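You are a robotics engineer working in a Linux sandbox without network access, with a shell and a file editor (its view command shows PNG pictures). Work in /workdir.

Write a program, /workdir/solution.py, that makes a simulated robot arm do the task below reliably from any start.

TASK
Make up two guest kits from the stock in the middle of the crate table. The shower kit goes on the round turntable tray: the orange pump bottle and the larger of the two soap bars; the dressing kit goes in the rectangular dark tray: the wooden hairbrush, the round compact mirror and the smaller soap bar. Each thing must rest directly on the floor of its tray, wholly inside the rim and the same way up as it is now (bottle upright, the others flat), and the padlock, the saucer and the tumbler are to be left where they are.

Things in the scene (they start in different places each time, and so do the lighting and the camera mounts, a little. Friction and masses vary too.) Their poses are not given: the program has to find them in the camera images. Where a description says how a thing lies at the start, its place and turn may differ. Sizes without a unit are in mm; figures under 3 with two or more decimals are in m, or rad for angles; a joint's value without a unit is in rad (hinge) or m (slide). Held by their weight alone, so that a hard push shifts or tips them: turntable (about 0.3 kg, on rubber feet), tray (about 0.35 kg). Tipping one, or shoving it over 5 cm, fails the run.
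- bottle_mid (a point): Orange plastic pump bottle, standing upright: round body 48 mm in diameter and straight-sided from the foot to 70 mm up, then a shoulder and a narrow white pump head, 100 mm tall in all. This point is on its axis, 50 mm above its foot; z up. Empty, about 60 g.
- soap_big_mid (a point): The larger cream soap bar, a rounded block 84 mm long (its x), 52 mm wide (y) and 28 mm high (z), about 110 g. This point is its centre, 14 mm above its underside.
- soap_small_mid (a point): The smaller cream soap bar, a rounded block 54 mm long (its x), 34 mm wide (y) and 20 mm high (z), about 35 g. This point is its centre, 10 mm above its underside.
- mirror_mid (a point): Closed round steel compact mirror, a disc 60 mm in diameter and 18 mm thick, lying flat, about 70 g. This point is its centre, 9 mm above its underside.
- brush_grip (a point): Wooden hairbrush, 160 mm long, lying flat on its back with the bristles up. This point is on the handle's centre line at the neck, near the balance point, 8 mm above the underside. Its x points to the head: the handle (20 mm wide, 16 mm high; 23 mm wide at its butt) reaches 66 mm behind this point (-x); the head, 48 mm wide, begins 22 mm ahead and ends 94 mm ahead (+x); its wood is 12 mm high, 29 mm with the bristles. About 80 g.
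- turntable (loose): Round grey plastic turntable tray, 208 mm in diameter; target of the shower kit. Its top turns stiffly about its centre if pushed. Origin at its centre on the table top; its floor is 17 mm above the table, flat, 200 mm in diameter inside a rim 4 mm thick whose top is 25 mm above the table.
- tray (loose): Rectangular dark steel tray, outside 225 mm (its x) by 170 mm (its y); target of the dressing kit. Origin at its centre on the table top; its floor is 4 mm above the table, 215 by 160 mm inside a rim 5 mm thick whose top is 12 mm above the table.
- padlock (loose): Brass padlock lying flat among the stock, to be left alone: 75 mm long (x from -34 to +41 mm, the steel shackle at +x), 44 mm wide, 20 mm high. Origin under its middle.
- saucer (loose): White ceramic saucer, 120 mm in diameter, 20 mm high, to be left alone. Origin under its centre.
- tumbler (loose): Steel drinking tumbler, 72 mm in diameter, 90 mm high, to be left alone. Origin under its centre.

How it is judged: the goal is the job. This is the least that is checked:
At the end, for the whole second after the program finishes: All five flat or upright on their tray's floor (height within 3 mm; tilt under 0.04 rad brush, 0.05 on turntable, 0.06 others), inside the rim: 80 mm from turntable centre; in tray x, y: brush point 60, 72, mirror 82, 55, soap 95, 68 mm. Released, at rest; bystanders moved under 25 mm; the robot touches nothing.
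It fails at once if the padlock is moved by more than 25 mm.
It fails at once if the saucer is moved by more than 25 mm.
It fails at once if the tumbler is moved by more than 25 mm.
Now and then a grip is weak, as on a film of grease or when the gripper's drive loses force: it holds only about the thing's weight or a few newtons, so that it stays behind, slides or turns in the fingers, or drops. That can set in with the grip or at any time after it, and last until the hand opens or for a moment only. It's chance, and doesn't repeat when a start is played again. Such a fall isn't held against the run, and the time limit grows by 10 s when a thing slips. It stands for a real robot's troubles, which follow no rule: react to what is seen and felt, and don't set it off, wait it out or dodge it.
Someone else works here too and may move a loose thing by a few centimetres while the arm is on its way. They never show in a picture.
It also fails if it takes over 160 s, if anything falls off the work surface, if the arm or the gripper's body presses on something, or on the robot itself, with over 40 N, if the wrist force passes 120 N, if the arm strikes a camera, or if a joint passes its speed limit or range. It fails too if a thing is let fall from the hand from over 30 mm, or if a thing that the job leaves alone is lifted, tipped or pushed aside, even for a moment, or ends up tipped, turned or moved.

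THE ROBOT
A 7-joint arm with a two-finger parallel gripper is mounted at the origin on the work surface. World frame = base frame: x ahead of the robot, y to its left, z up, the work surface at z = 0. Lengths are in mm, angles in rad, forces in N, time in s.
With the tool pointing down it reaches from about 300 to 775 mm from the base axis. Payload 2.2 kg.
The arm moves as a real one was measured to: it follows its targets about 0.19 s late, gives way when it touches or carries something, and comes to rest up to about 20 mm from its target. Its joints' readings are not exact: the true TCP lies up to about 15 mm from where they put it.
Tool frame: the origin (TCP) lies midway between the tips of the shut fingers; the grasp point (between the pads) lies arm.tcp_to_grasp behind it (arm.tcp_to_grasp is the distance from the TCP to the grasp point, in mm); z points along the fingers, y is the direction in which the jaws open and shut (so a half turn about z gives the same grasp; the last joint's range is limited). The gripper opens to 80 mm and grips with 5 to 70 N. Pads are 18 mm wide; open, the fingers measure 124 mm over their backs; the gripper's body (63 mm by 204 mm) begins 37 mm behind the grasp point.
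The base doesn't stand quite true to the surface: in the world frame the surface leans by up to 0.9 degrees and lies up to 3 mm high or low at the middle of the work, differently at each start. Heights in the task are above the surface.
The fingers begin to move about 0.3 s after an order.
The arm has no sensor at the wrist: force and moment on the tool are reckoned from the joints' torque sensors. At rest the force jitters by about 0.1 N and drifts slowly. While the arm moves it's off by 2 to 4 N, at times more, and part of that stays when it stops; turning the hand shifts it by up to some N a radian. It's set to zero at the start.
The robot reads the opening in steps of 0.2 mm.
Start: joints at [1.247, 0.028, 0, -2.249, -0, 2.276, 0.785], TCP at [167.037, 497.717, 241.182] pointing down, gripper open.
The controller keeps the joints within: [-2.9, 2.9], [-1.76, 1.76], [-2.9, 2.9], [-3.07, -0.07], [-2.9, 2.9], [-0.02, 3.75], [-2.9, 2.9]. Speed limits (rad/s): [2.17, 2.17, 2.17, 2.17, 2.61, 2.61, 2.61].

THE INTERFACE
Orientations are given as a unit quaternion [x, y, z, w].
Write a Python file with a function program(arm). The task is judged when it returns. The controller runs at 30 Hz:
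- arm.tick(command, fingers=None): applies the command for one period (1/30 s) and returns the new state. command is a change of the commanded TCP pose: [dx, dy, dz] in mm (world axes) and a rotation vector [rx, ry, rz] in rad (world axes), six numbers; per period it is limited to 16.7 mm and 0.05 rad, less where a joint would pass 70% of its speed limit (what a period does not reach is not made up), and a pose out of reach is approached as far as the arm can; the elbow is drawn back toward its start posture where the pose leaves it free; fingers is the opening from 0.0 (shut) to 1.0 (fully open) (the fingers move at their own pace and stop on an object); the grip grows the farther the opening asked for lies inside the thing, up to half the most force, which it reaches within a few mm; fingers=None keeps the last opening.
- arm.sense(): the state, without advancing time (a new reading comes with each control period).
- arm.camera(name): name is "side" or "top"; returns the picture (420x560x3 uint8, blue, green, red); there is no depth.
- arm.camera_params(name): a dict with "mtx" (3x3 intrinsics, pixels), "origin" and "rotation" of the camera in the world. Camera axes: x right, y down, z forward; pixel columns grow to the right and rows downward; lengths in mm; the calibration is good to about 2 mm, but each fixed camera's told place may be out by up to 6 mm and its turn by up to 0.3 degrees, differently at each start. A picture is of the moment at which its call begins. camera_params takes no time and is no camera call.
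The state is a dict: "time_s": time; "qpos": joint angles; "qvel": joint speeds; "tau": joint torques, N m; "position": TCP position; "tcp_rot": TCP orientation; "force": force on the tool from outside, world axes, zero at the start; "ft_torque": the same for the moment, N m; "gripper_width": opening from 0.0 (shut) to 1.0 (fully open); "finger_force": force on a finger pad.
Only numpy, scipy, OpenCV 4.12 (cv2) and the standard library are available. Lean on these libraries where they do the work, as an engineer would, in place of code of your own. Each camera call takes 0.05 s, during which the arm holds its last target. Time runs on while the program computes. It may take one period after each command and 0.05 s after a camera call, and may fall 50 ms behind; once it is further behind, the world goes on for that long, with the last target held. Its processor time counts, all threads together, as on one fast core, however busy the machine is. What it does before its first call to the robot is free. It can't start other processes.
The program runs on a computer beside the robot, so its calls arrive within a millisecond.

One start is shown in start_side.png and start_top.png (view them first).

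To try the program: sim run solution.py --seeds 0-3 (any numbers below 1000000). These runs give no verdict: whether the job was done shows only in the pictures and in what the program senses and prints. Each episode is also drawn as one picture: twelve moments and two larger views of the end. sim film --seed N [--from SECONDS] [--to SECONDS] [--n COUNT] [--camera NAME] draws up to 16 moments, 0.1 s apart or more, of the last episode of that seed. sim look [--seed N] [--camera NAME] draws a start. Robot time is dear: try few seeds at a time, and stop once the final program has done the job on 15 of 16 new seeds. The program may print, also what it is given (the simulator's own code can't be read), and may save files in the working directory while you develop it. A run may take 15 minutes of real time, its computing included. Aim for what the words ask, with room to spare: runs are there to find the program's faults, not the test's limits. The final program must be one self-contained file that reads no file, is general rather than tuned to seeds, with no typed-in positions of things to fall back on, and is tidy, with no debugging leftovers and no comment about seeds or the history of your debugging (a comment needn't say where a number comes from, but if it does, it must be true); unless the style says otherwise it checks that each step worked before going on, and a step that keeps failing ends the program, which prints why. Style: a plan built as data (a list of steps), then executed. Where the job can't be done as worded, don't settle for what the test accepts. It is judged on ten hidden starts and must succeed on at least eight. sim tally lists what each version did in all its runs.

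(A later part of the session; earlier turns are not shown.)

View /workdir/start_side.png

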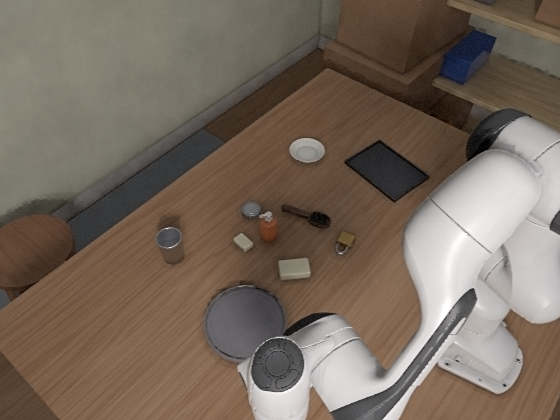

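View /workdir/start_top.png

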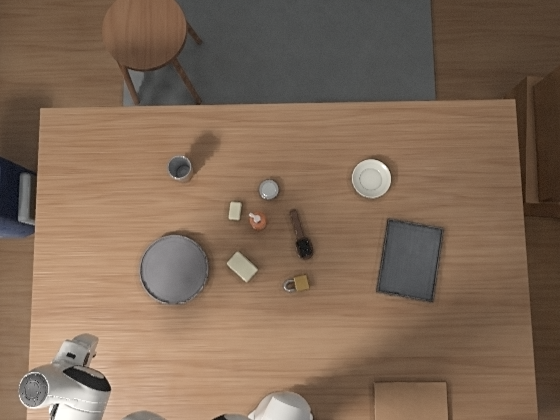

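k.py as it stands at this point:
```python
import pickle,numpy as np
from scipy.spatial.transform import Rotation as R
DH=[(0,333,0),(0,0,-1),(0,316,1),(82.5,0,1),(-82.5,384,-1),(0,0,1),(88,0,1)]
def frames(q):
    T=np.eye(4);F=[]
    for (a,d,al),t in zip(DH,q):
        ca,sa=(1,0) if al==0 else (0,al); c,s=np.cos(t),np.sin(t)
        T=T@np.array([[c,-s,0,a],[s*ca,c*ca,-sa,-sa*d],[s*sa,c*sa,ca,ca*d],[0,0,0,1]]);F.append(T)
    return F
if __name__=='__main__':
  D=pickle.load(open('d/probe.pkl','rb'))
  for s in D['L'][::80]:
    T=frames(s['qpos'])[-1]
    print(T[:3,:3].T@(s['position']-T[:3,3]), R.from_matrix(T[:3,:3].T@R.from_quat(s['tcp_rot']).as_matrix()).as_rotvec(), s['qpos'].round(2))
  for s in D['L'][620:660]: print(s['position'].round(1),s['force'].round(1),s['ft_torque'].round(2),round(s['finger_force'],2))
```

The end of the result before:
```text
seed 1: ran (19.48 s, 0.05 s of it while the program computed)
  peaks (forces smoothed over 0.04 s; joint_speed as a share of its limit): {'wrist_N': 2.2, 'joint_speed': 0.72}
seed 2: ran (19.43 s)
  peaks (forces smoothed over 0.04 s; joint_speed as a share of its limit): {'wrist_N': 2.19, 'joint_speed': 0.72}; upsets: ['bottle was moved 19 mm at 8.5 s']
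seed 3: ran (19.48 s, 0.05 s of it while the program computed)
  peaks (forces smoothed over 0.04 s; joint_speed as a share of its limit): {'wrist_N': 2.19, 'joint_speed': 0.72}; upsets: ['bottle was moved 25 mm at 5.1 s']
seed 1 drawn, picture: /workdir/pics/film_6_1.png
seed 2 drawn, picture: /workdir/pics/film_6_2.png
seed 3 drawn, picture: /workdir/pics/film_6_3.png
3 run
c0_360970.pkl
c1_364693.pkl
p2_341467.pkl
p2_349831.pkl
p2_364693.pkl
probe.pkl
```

```bash
cd /workdir; cat > v2.py <<'E'
import pickle,numpy as np,cv2,glob
from scipy.spatial.transform import Rotation as R
np.set_printoptions(precision=2,suppress=True,linewidth=200)
rows=[]
for f in sorted(glob.glob('d/p2*')):
  D=pickle.load(open(f,'rb')); print(f)
  for im in D['I'][1:]:
    s=im['s']; l=min(D['L'],key=lambda l:abs(l['time_s']-s['time_s']))
    print('%.1f'%s['time_s'],l['cp'],s['position']-l['cp'],(R.from_quat(s['tcp_rot'])*R.from_quat(l['cr']).inv()).as_rotvec()*57.3, np.abs(s['qvel']).max().round(3))
  rows.append(np.hstack([D['I'][0]['top'],D['I'][7]['top'],D['I'][7]['side']]))
D=pickle.load(open(sorted(glob.glob('d/p2*'))[0],'rb'))
rows.append(np.hstack([D['I'][i]['side'] for i in (1,2,4)]))
rows.append(np.hstack([D['I'][6]['side'],D['I'][8]['side'],D['I'][8]['top']]))
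cv2.imwrite('m.png',np.vstack(rows))
for s in D['L'][100:260:3]: print('%.2f'%s['time_s'],s['cp'],s['position']-s['cp'])
E
python3 v2.py
```

View /workdir/m.png

```text
d/p2_341467.pkl
2.3 [420. 330. 150.] [ 1.91  4.43 -2.78] [ 0.42 -0.14 -0.75] 0.073
4.3 [650. 200. 150.] [11.92  6.94 -3.82] [ 0.45 -0.01 -0.67] 0.096
6.2 [500.   0. 150.] [-9.18  1.67  3.28] [ 0.36 -0.58  1.08] 0.149
8.0 [700.   0. 150.] [17.11  0.06 -4.38] [ 0.16 -0.19 -0.08] 0.124
9.8 [ 620. -200.  150.] [-4.46  6.4   2.16] [ 0.49 -0.22  1.22] 0.024
11.7 [ 420. -350.  150.] [-5.39  9.4   3.11] [ 0.22 -0.54 -0.66] 0.084
14.3 [290.   0. 230.] [-5.64  2.73 -0.65] [ 0.03  0.51 -0.11] 0.161
16.2 [480.   0. 200.] [ 5.03  1.15 -5.85] [-0.87  0.39 -0.02] 0.106
18.0 [500.   0. 150.] [ 5.46 -1.47 -9.15] [-0.62  0.74  0.02] 0.113
d/p2_349831.pkl
2.3 [420. 330. 150.] [ 1.91  4.44 -2.78] [ 0.42 -0.14 -0.75] 0.074
4.3 [650. 200. 150.] [11.92  6.94 -3.8 ] [ 0.45 -0.01 -0.67] 0.096
6.2 [500.   0. 150.] [-9.19  1.68  3.27] [ 0.36 -0.58  1.08] 0.148
8.0 [700.   0. 150.] [17.11  0.05 -4.36] [ 0.16 -0.19 -0.08] 0.124
9.8 [ 620. -200.  150.] [-4.46  6.39  2.17] [ 0.49 -0.22  1.22] 0.027
11.7 [ 420. -350.  150.] [-5.39  9.4   3.09] [ 0.22 -0.54 -0.66] 0.086
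14.3 [290.   0. 230.] [-5.63  2.73 -0.65] [ 0.03  0.51 -0.11] 0.161
16.2 [480.   0. 200.] [ 5.03  1.16 -5.85] [-0.87  0.39 -0.02] 0.106
18.0 [500.   0. 150.] [ 5.46 -1.47 -9.15] [-0.62  0.74  0.02] 0.114
d/p2_364693.pkl
2.3 [420. 330. 150.] [ 1.91  4.44 -2.77] [ 0.42 -0.15 -0.75] 0.073
4.3 [650. 200. 150.] [11.92  6.95 -3.79] [ 0.45 -0.01 -0.67] 0.095
6.2 [500.   0. 150.] [-9.2   1.67  3.24] [ 0.36 -0.58  1.08] 0.148
8.0 [700.   0. 150.] [17.11  0.05 -4.35] [ 0.16 -0.19 -0.08] 0.125
9.8 [ 620. -200.  150.] [-4.46  6.41  2.15] [ 0.5  -0.22  1.22] 0.025
11.7 [ 420. -350.  150.] [-5.4   9.41  3.07] [ 0.22 -0.54 -0.66] 0.086
14.3 [290.   0. 230.] [-5.63  2.73 -0.66] [ 0.03  0.51 -0.11] 0.162
16.2 [480.   0. 200.] [ 5.03  1.14 -5.84] [-0.87  0.39 -0.02] 0.106
18.0 [500.   0. 150.] [ 5.47 -1.47 -9.15] [-0.62  0.74  0.02] 0.113
3.57 [650. 200. 150.] [ 1.92 -4.24 -4.89]
3.67 [650. 200. 150.] [10.36 -4.6  -9.03]
3.77 [650. 200. 150.] [ 12.72  -0.45 -11.09]
3.87 [650. 200. 150.] [ 12.31   4.53 -10.79]
3.97 [650. 200. 150.] [ 11.7    7.96 -10.32]
4.07 [650. 200. 150.] [11.59  9.43 -9.05]
4.17 [650. 200. 150.] [12.09  8.89 -6.59]
4.27 [650. 200. 150.] [11.92  6.94 -3.82]
4.47 [646.29 195.06 150.  ] [11.85  7.65  0.31]
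4.57 [636.16 181.54 150.  ] [19.09 19.2   0.99]
4.67 [621.08 161.44 150.  ] [27.49 32.92  0.12]
4.77 [602.54 136.72 150.  ] [36.25 44.32 -1.2 ]
4.87 [582.02 109.36 150.  ] [44.36 51.31 -2.34]
4.97 [561.01  81.35 150.  ] [49.03 52.64 -2.87]
5.07 [540.99  54.65 150.  ] [48.7  48.12 -2.33]
5.17 [523.44  31.25 150.  ] [42.68 38.83 -0.8 ]
5.27 [509.84  13.12 150.  ] [31.26 26.84  1.22]
5.37 [501.68   2.25 150.  ] [15.59 13.71  3.19]
5.47 [500.   0. 150.] [-2.36  0.42  4.81]
5.57 [500.   0. 150.] [-15.07  -5.83   6.1 ]
5.67 [500.   0. 150.] [-20.22  -5.19   6.9 ]
5.77 [500.   0. 150.] [-20.21  -1.72   6.93]
5.87 [500.   0. 150.] [-19.36   1.85   7.12]
5.97 [500.   0. 150.] [-18.4    3.87   6.55]
6.07 [500.   0. 150.] [-16.03   3.96   5.6 ]
6.17 [500.   0. 150.] [-12.12   2.75   4.34]
6.37 [500.93   0.   150.  ] [-4.68 -0.2   0.82]
6.47 [513.72   0.   150.  ] [-14.82  -0.9   -0.85]
6.57 [538.26   0.   150.  ] [-34.46  -0.98  -0.94]
6.67 [570.4   0.  150. ] [-53.38  -0.93   1.45]
6.77 [606.   0. 150.] [-67.51  -1.12   5.18]
6.87 [640.9   0.  150. ] [-73.3   -1.74   9.17]
6.97 [670.97   0.   150.  ] [-69.79  -2.37  11.36]
7.07 [692.05   0.   150.  ] [-57.2   -2.42  10.15]
7.17 [700.   0. 150.] [-34.32  -1.88   5.66]
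7.27 [700.   0. 150.] [-9.94 -1.09 -1.62]
7.37 [700.   0. 150.] [  4.94  -0.71 -10.23]
7.47 [700.   0. 150.] [ 12.46  -0.74 -16.4 ]
7.57 [700.   0. 150.] [ 15.7   -0.82 -17.71]
7.67 [700.   0. 150.] [ 17.04  -0.82 -15.53]
7.77 [700.   0. 150.] [ 17.67  -0.71 -12.56]
7.87 [700.   0. 150.] [18.03 -0.34 -8.44]
7.97 [700.   0. 150.] [17.11  0.06 -4.38]
8.17 [697.26  -6.86 150.  ] [13.59  7.51  0.8 ]
8.27 [689.9  -25.24 150.  ] [17.39 24.83  1.63]
8.37 [679.26 -51.85 150.  ] [21.68 44.79  1.03]
8.47 [666.64 -83.4  150.  ] [25.17 59.86  0.13]
8.57 [ 653.36 -116.6   150.  ] [27.86 65.05 -0.36]
8.67 [ 640.74 -148.15  150.  ] [27.38 59.46 -0.36]
8.77 [ 630.1  -174.76  150.  ] [22.54 45.86  0.11]
8.87 [ 622.74 -193.14  150.  ] [13.7  27.57  0.86]
8.97 [ 620. -200.  150.] [2.25 6.67 1.63]
9.07 [ 620. -200.  150.] [-7.26 -8.92  2.22]
9.17 [ 620. -200.  150.] [-10.77 -11.85   2.48]
```

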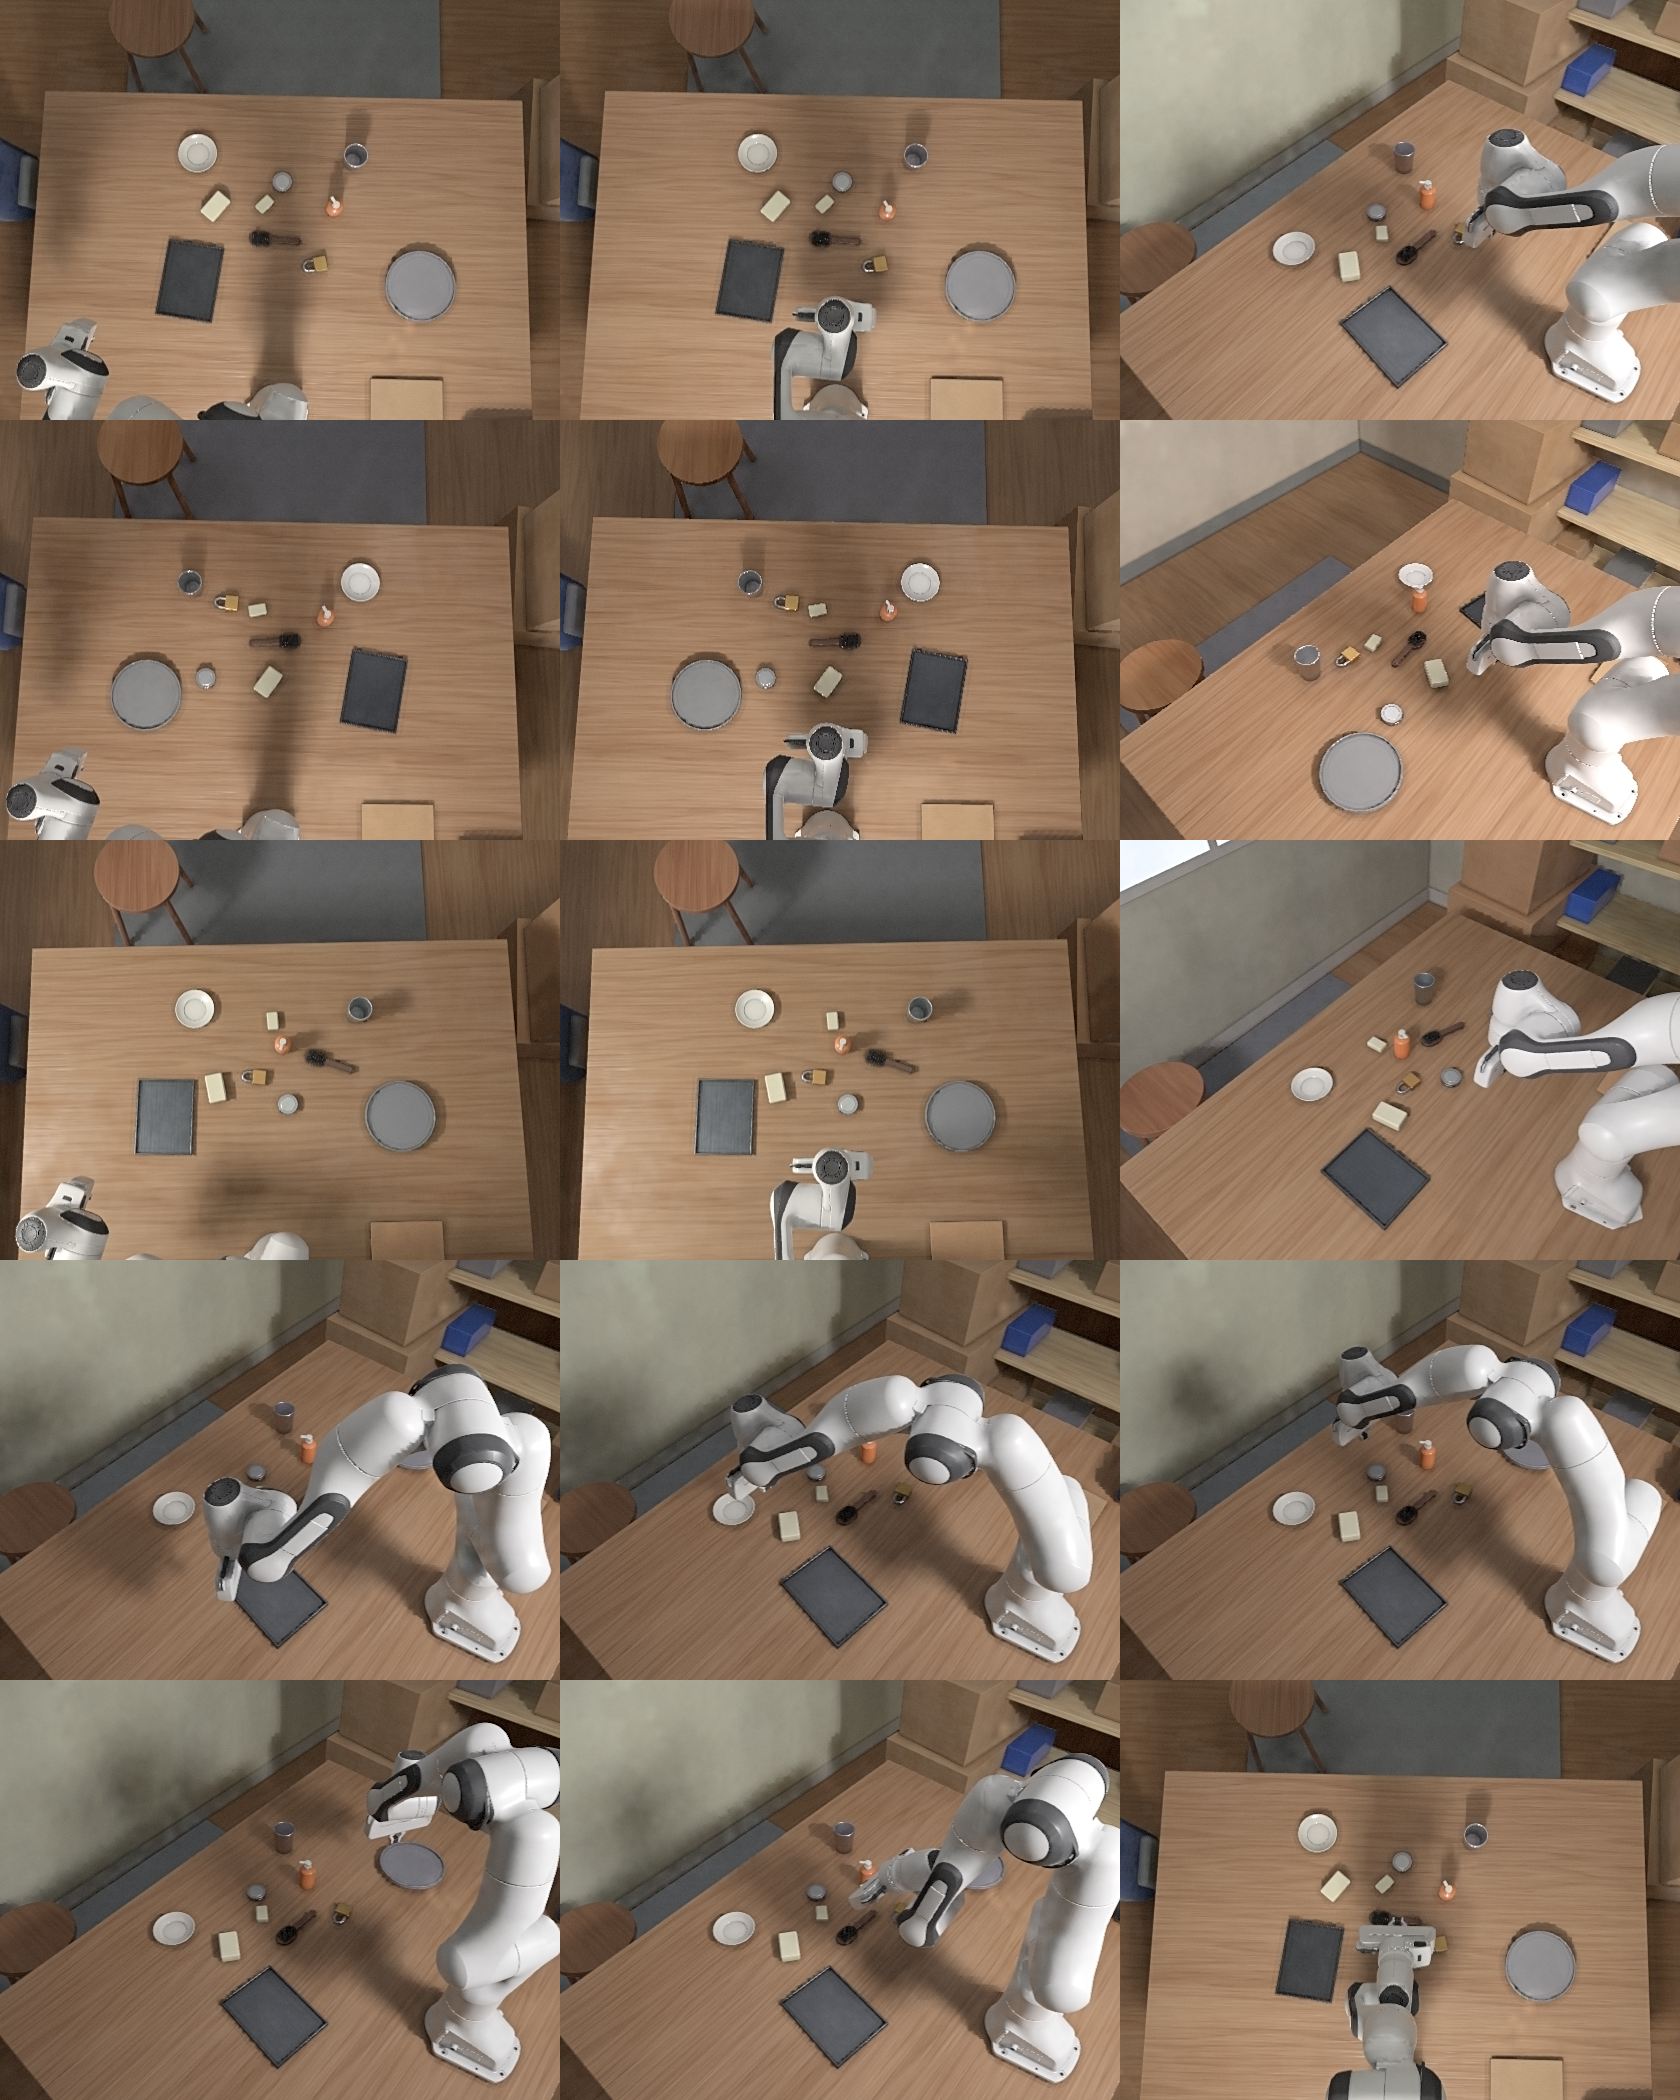

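```bash
cd /workdir; cat > v3.py <<'E'
import cv2,numpy as np
rows=[]
for i in (3,5,6,8,12,17):
    I=cv2.imread('looks/t%02d.png'%i)[120:340,110:480].astype(np.float32)
    l=np.log(I+6); F=np.dstack([l.mean(2),l[...,2]-l[...,1],l[...,1]-l[...,0]]); m=np.median(F.reshape(-1,3),0); print(m); F-=m
    g=lambda x,s:cv2.cvtColor(np.clip(128+s*x,0,255).astype(np.uint8),cv2.COLOR_GRAY2BGR)
    rows.append(np.hstack([I.astype(np.uint8),g(F[...,0],120),g(F[...,1],350),g(F[...,2],350)]))
cv2.imwrite('m.png',cv2.resize(np.vstack(rows),None,fx=1.35,fy=1.35))
I=[cv2.resize(cv2.imread('looks/t%02d.png'%i)[110:345,110:480],None,fx=1.05,fy=1.05) for i in range(10,50)]
cv2.imwrite('m2.png',np.vstack([np.hstack(I[i:i+5]) for i in range(0,40,5)]))
E
python3 v3.py
```

View /workdir/m.png

View /workdir/m2.png

```text
[4.8533196  0.22015381 0.22884178]
[4.7426     0.22978783 0.20559931]
[4.817799   0.22764492 0.22314358]
[4.805861   0.22462368 0.2578292 ]
[4.795768   0.21825361 0.25131416]
[4.8267956  0.20951748 0.21905327]
```

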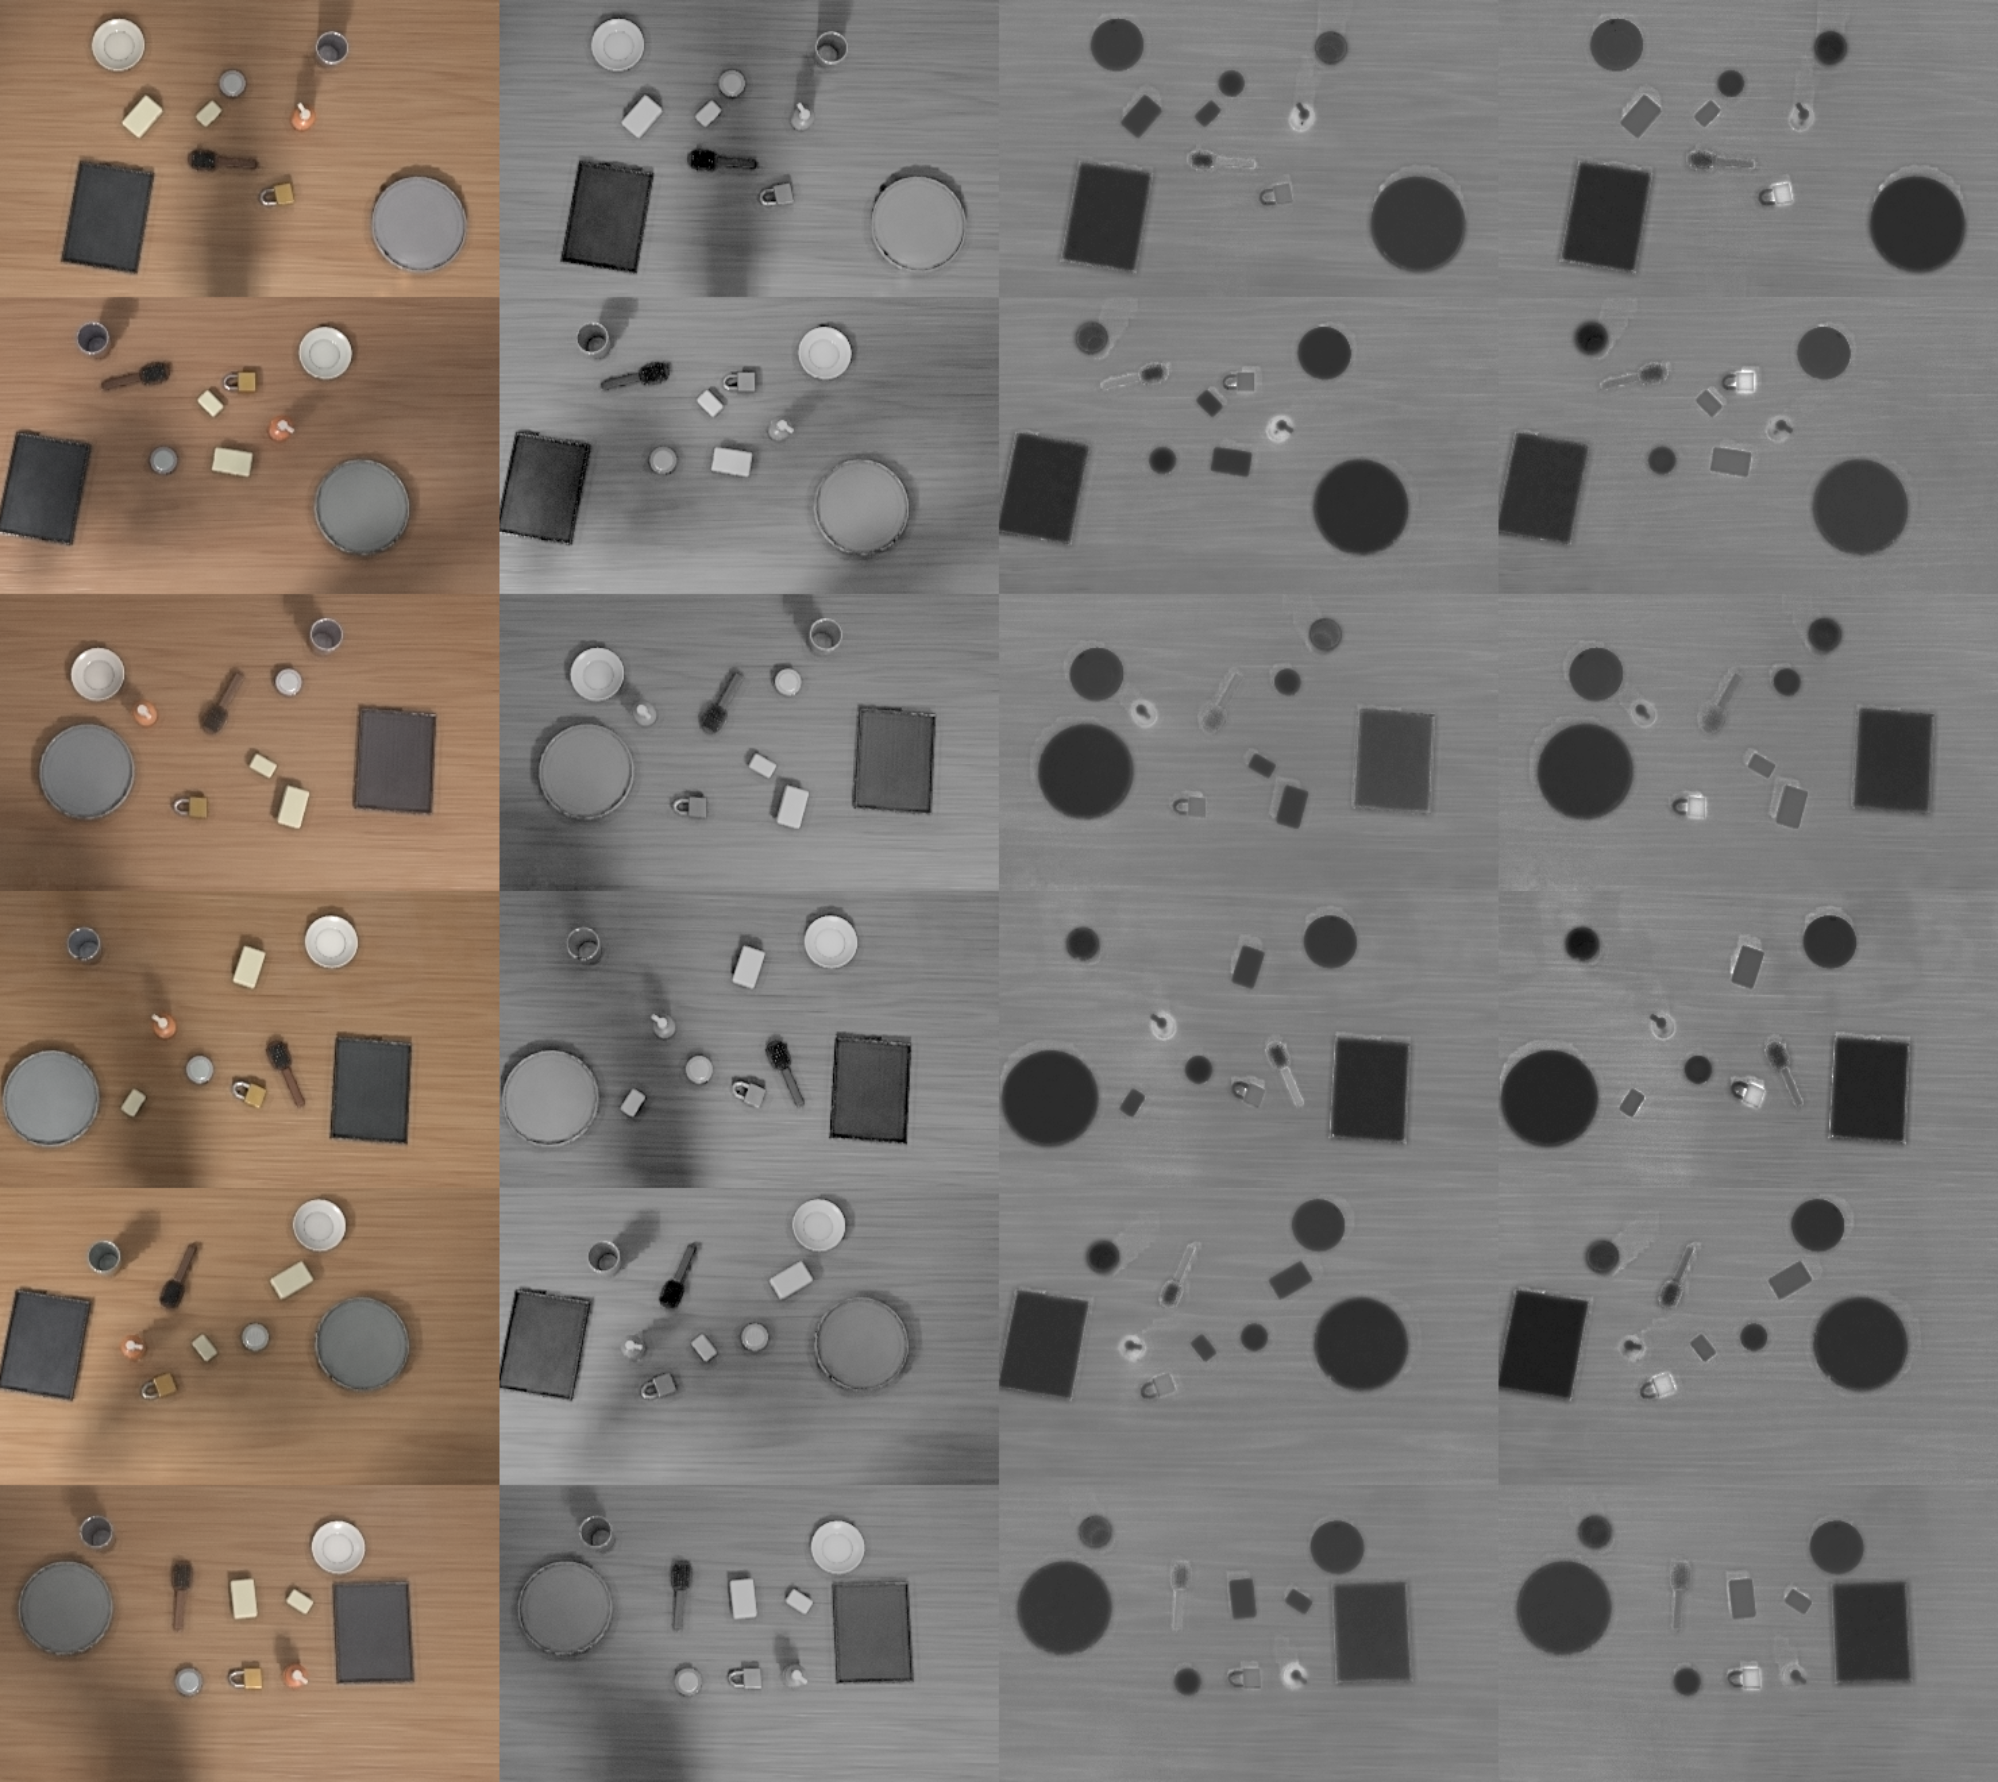

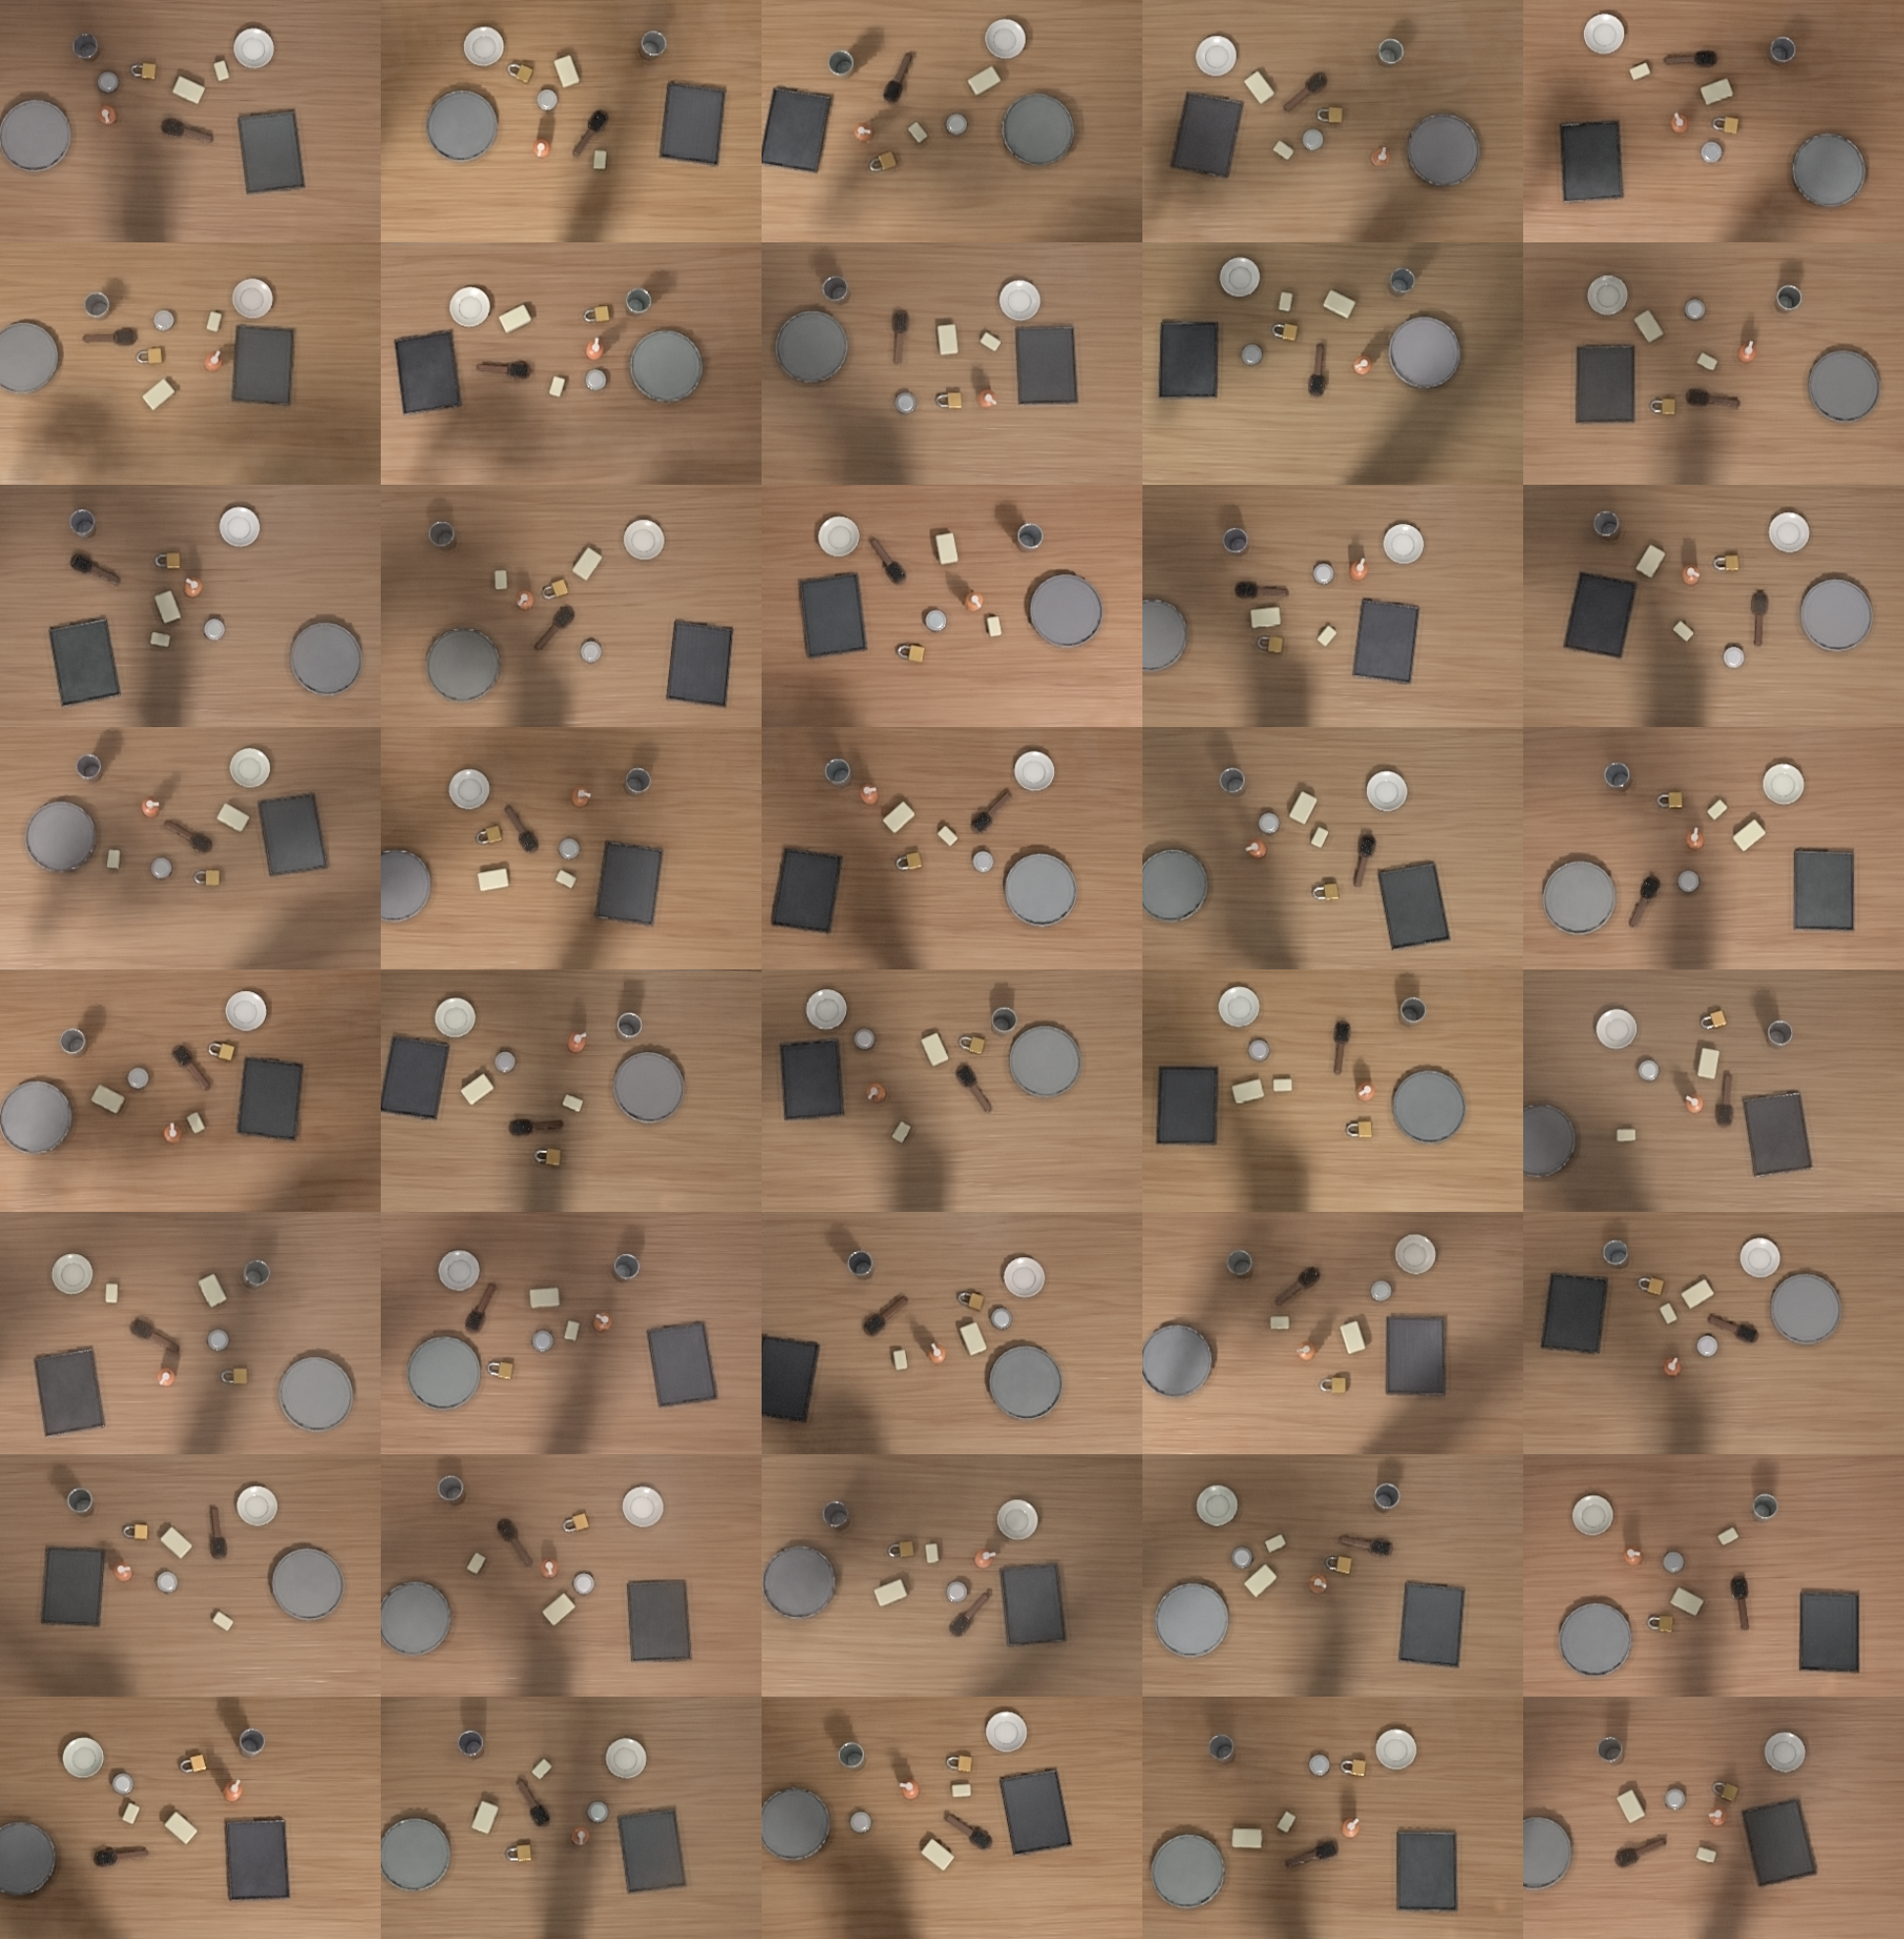

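```bash
cd /workdir; cat > v4.py <<'E'
import cv2,numpy as np,glob,collections
np.set_printoptions(precision=2,suppress=True,linewidth=200)
S=collections.defaultdict(list)
for f in sorted(glob.glob('looks/*')):
    I=cv2.imread(f)[118:335,70:490].astype(np.float32)
    l=np.log(I+6); F=np.dstack([l.mean(2),l[...,2]-l[...,1],l[...,1]-l[...,0]]); m=np.median(F.reshape(-1,3),0); S['wood'].append(np.r_[m,m]); G=F-m
    M=(np.hypot(G[...,1],G[...,2])>.1).astype(np.uint8); M=cv2.morphologyEx(M,cv2.MORPH_OPEN,np.ones((3,3)))
    n,lab,st,c=cv2.connectedComponentsWithStats(M)
    for i in range(1,n):
        A=st[i,4]; e=cv2.erode((lab==i).astype(np.uint8),np.ones((3,3)))>0
        if A<60 or e.sum()<5: continue
        g=np.median(G[e],0)
        k='bottle' if g[1]>.05 else 'lock' if g[2]>.1 else 'tray' if A>3950 else 'tt' if A>3000 else 'saucer' if 1000<A<1400 else 'soap' if g[2]-g[1]>.06 and g[0]>0 else 'tumb' if 440<A<700 else 'mirror' if g[0]>-.3 and A>260 else 'other'
        S[k].append(np.r_[g,g+m])
for k,v in S.items(): v=np.array(v); print(k,len(v),'\n ',v.min(0),'\n ',np.median(v,0),'\n ',v.max(0), np.percentile(v[:,5]-v[:,4],[0,50,100]),np.percentile(v[:,2]-v[:,1],[0,50,100]))
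E
python3 v4.py
cat > capfit.py <<'E'
import pickle,numpy as np,cv2,glob
from k import frames
from scipy.spatial.transform import Rotation as R
from scipy import optimize,ndimage
np.set_printoptions(precision=2,suppress=True,linewidth=200)
def proj(P,X,d=np.zeros(6)):
    c=(R.from_rotvec(d[3:])*R.from_quat(P['rotation'])).inv().apply(X-P['origin']-d[:3]); u=c@P['mtx'].T; return u[...,:2]/u[...,2:]
t=np.linspace(0,2*np.pi,48,endpoint=False)
def ring(q,r,h):
    T=frames(q)[6]; return T[:3,3]+np.c_[r*np.cos(t),r*np.sin(t),-h+0*t]@T[:3,:3].T
rows=[];OBS=[]
for f in sorted(glob.glob('d/p2*')):
  D=pickle.load(open(f,'rb'))
  for n in('top','side'):
    row=[]
    for im in D['I']:
      P=D['P'][n]; u=proj(P,ring(im['s']['qpos'],31,80)); c=u.mean(0)
      T=cv2.resize(cv2.getRectSubPix(im[n],(60,60),tuple(c)),None,fx=3.2,fy=3.2,interpolation=cv2.INTER_CUBIC)
      for p in u[::3]: cv2.circle(T,tuple(np.int32((p-c)*3.2+96)),1,(0,0,255),-1)
      row.append(T)
    rows.append(np.hstack(row))
cv2.imwrite('m.png',np.vstack(rows))
E
python3 capfit.py
```

View /workdir/m.png

```text
wood 46 
  [4.75 0.18 0.2  4.75 0.18 0.2 ] 
  [4.81 0.22 0.23 4.81 0.22 0.23] 
  [4.89 0.25 0.28 4.89 0.25 0.28] [-0.04  0.01  0.07] [-0.04  0.01  0.07]
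saucer 46 
  [ 0.2  -0.24 -0.24  5.01  0.    0.01] 
  [ 0.45 -0.2  -0.19  5.27  0.02  0.04] 
  [ 0.58 -0.17 -0.12  5.39  0.04  0.08] [-0.01  0.02  0.07] [-0.05  0.01  0.07]
tumb 50 
  [-0.63 -0.26 -0.28  4.21 -0.03 -0.05] 
  [-0.37 -0.19 -0.21  4.46  0.03  0.02] 
  [ 0.54 -0.13 -0.11  5.33  0.09  0.14] [-0.11 -0.02  0.11] [-0.11 -0.03  0.08]
mirror 53 
  [-0.01 -0.26 -0.27  4.84 -0.01 -0.01] 
  [ 0.29 -0.2  -0.21  5.11  0.02  0.02] 
  [ 0.5  -0.15 -0.17  5.31  0.07  0.08] [-0.04  0.    0.04] [-0.08 -0.01  0.04]
soap 82 
  [ 0.15 -0.22 -0.13  5.    0.02  0.12] 
  [ 0.46 -0.18 -0.09  5.28  0.04  0.13] 
  [ 0.59 -0.15 -0.06  5.4   0.05  0.15] [0.07 0.09 0.11] [0.06 0.09 0.13]
bottle 49 
  [-0.26  0.09 -0.02  4.55  0.32  0.22] 
  [0.02 0.14 0.05 4.83 0.37 0.28] 
  [0.23 0.18 0.1  5.04 0.4  0.32] [-0.14 -0.09 -0.03] [-0.16 -0.09 -0.03]
other 76 
  [-1.22 -0.2  -0.21  3.64  0.02  0.03] 
  [-0.68 -0.15 -0.16  4.12  0.06  0.07] 
  [ 0.49 -0.07 -0.1   5.33  0.15  0.15] [-0.04 -0.    0.11] [-0.07 -0.01  0.06]
tray 77 
  [-0.86 -0.27 -0.3   3.98 -0.02 -0.04] 
  [-0.29 -0.22 -0.23  4.52  0.01  0.  ] 
  [ 0.28 -0.14 -0.18  5.05  0.07  0.04] [-0.07 -0.01  0.05] [-0.08 -0.02  0.06]
lock 46 
  [-0.24 -0.08  0.15  4.59  0.17  0.38] 
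  [ 0.08 -0.02  0.18  4.91  0.2   0.42] 
  [0.32 0.02 0.22 5.14 0.23 0.46] [0.17 0.22 0.27] [0.17 0.21 0.26]
tt 15 
  [-0.14 -0.24 -0.28  4.68 -0.02 -0.01] 
  [ 0.09 -0.2  -0.22  4.92  0.01  0.01] 
  [ 0.19 -0.17 -0.2   4.98  0.04  0.02] [-0.04 -0.01  0.04] [-0.09 -0.02  0.04]
```

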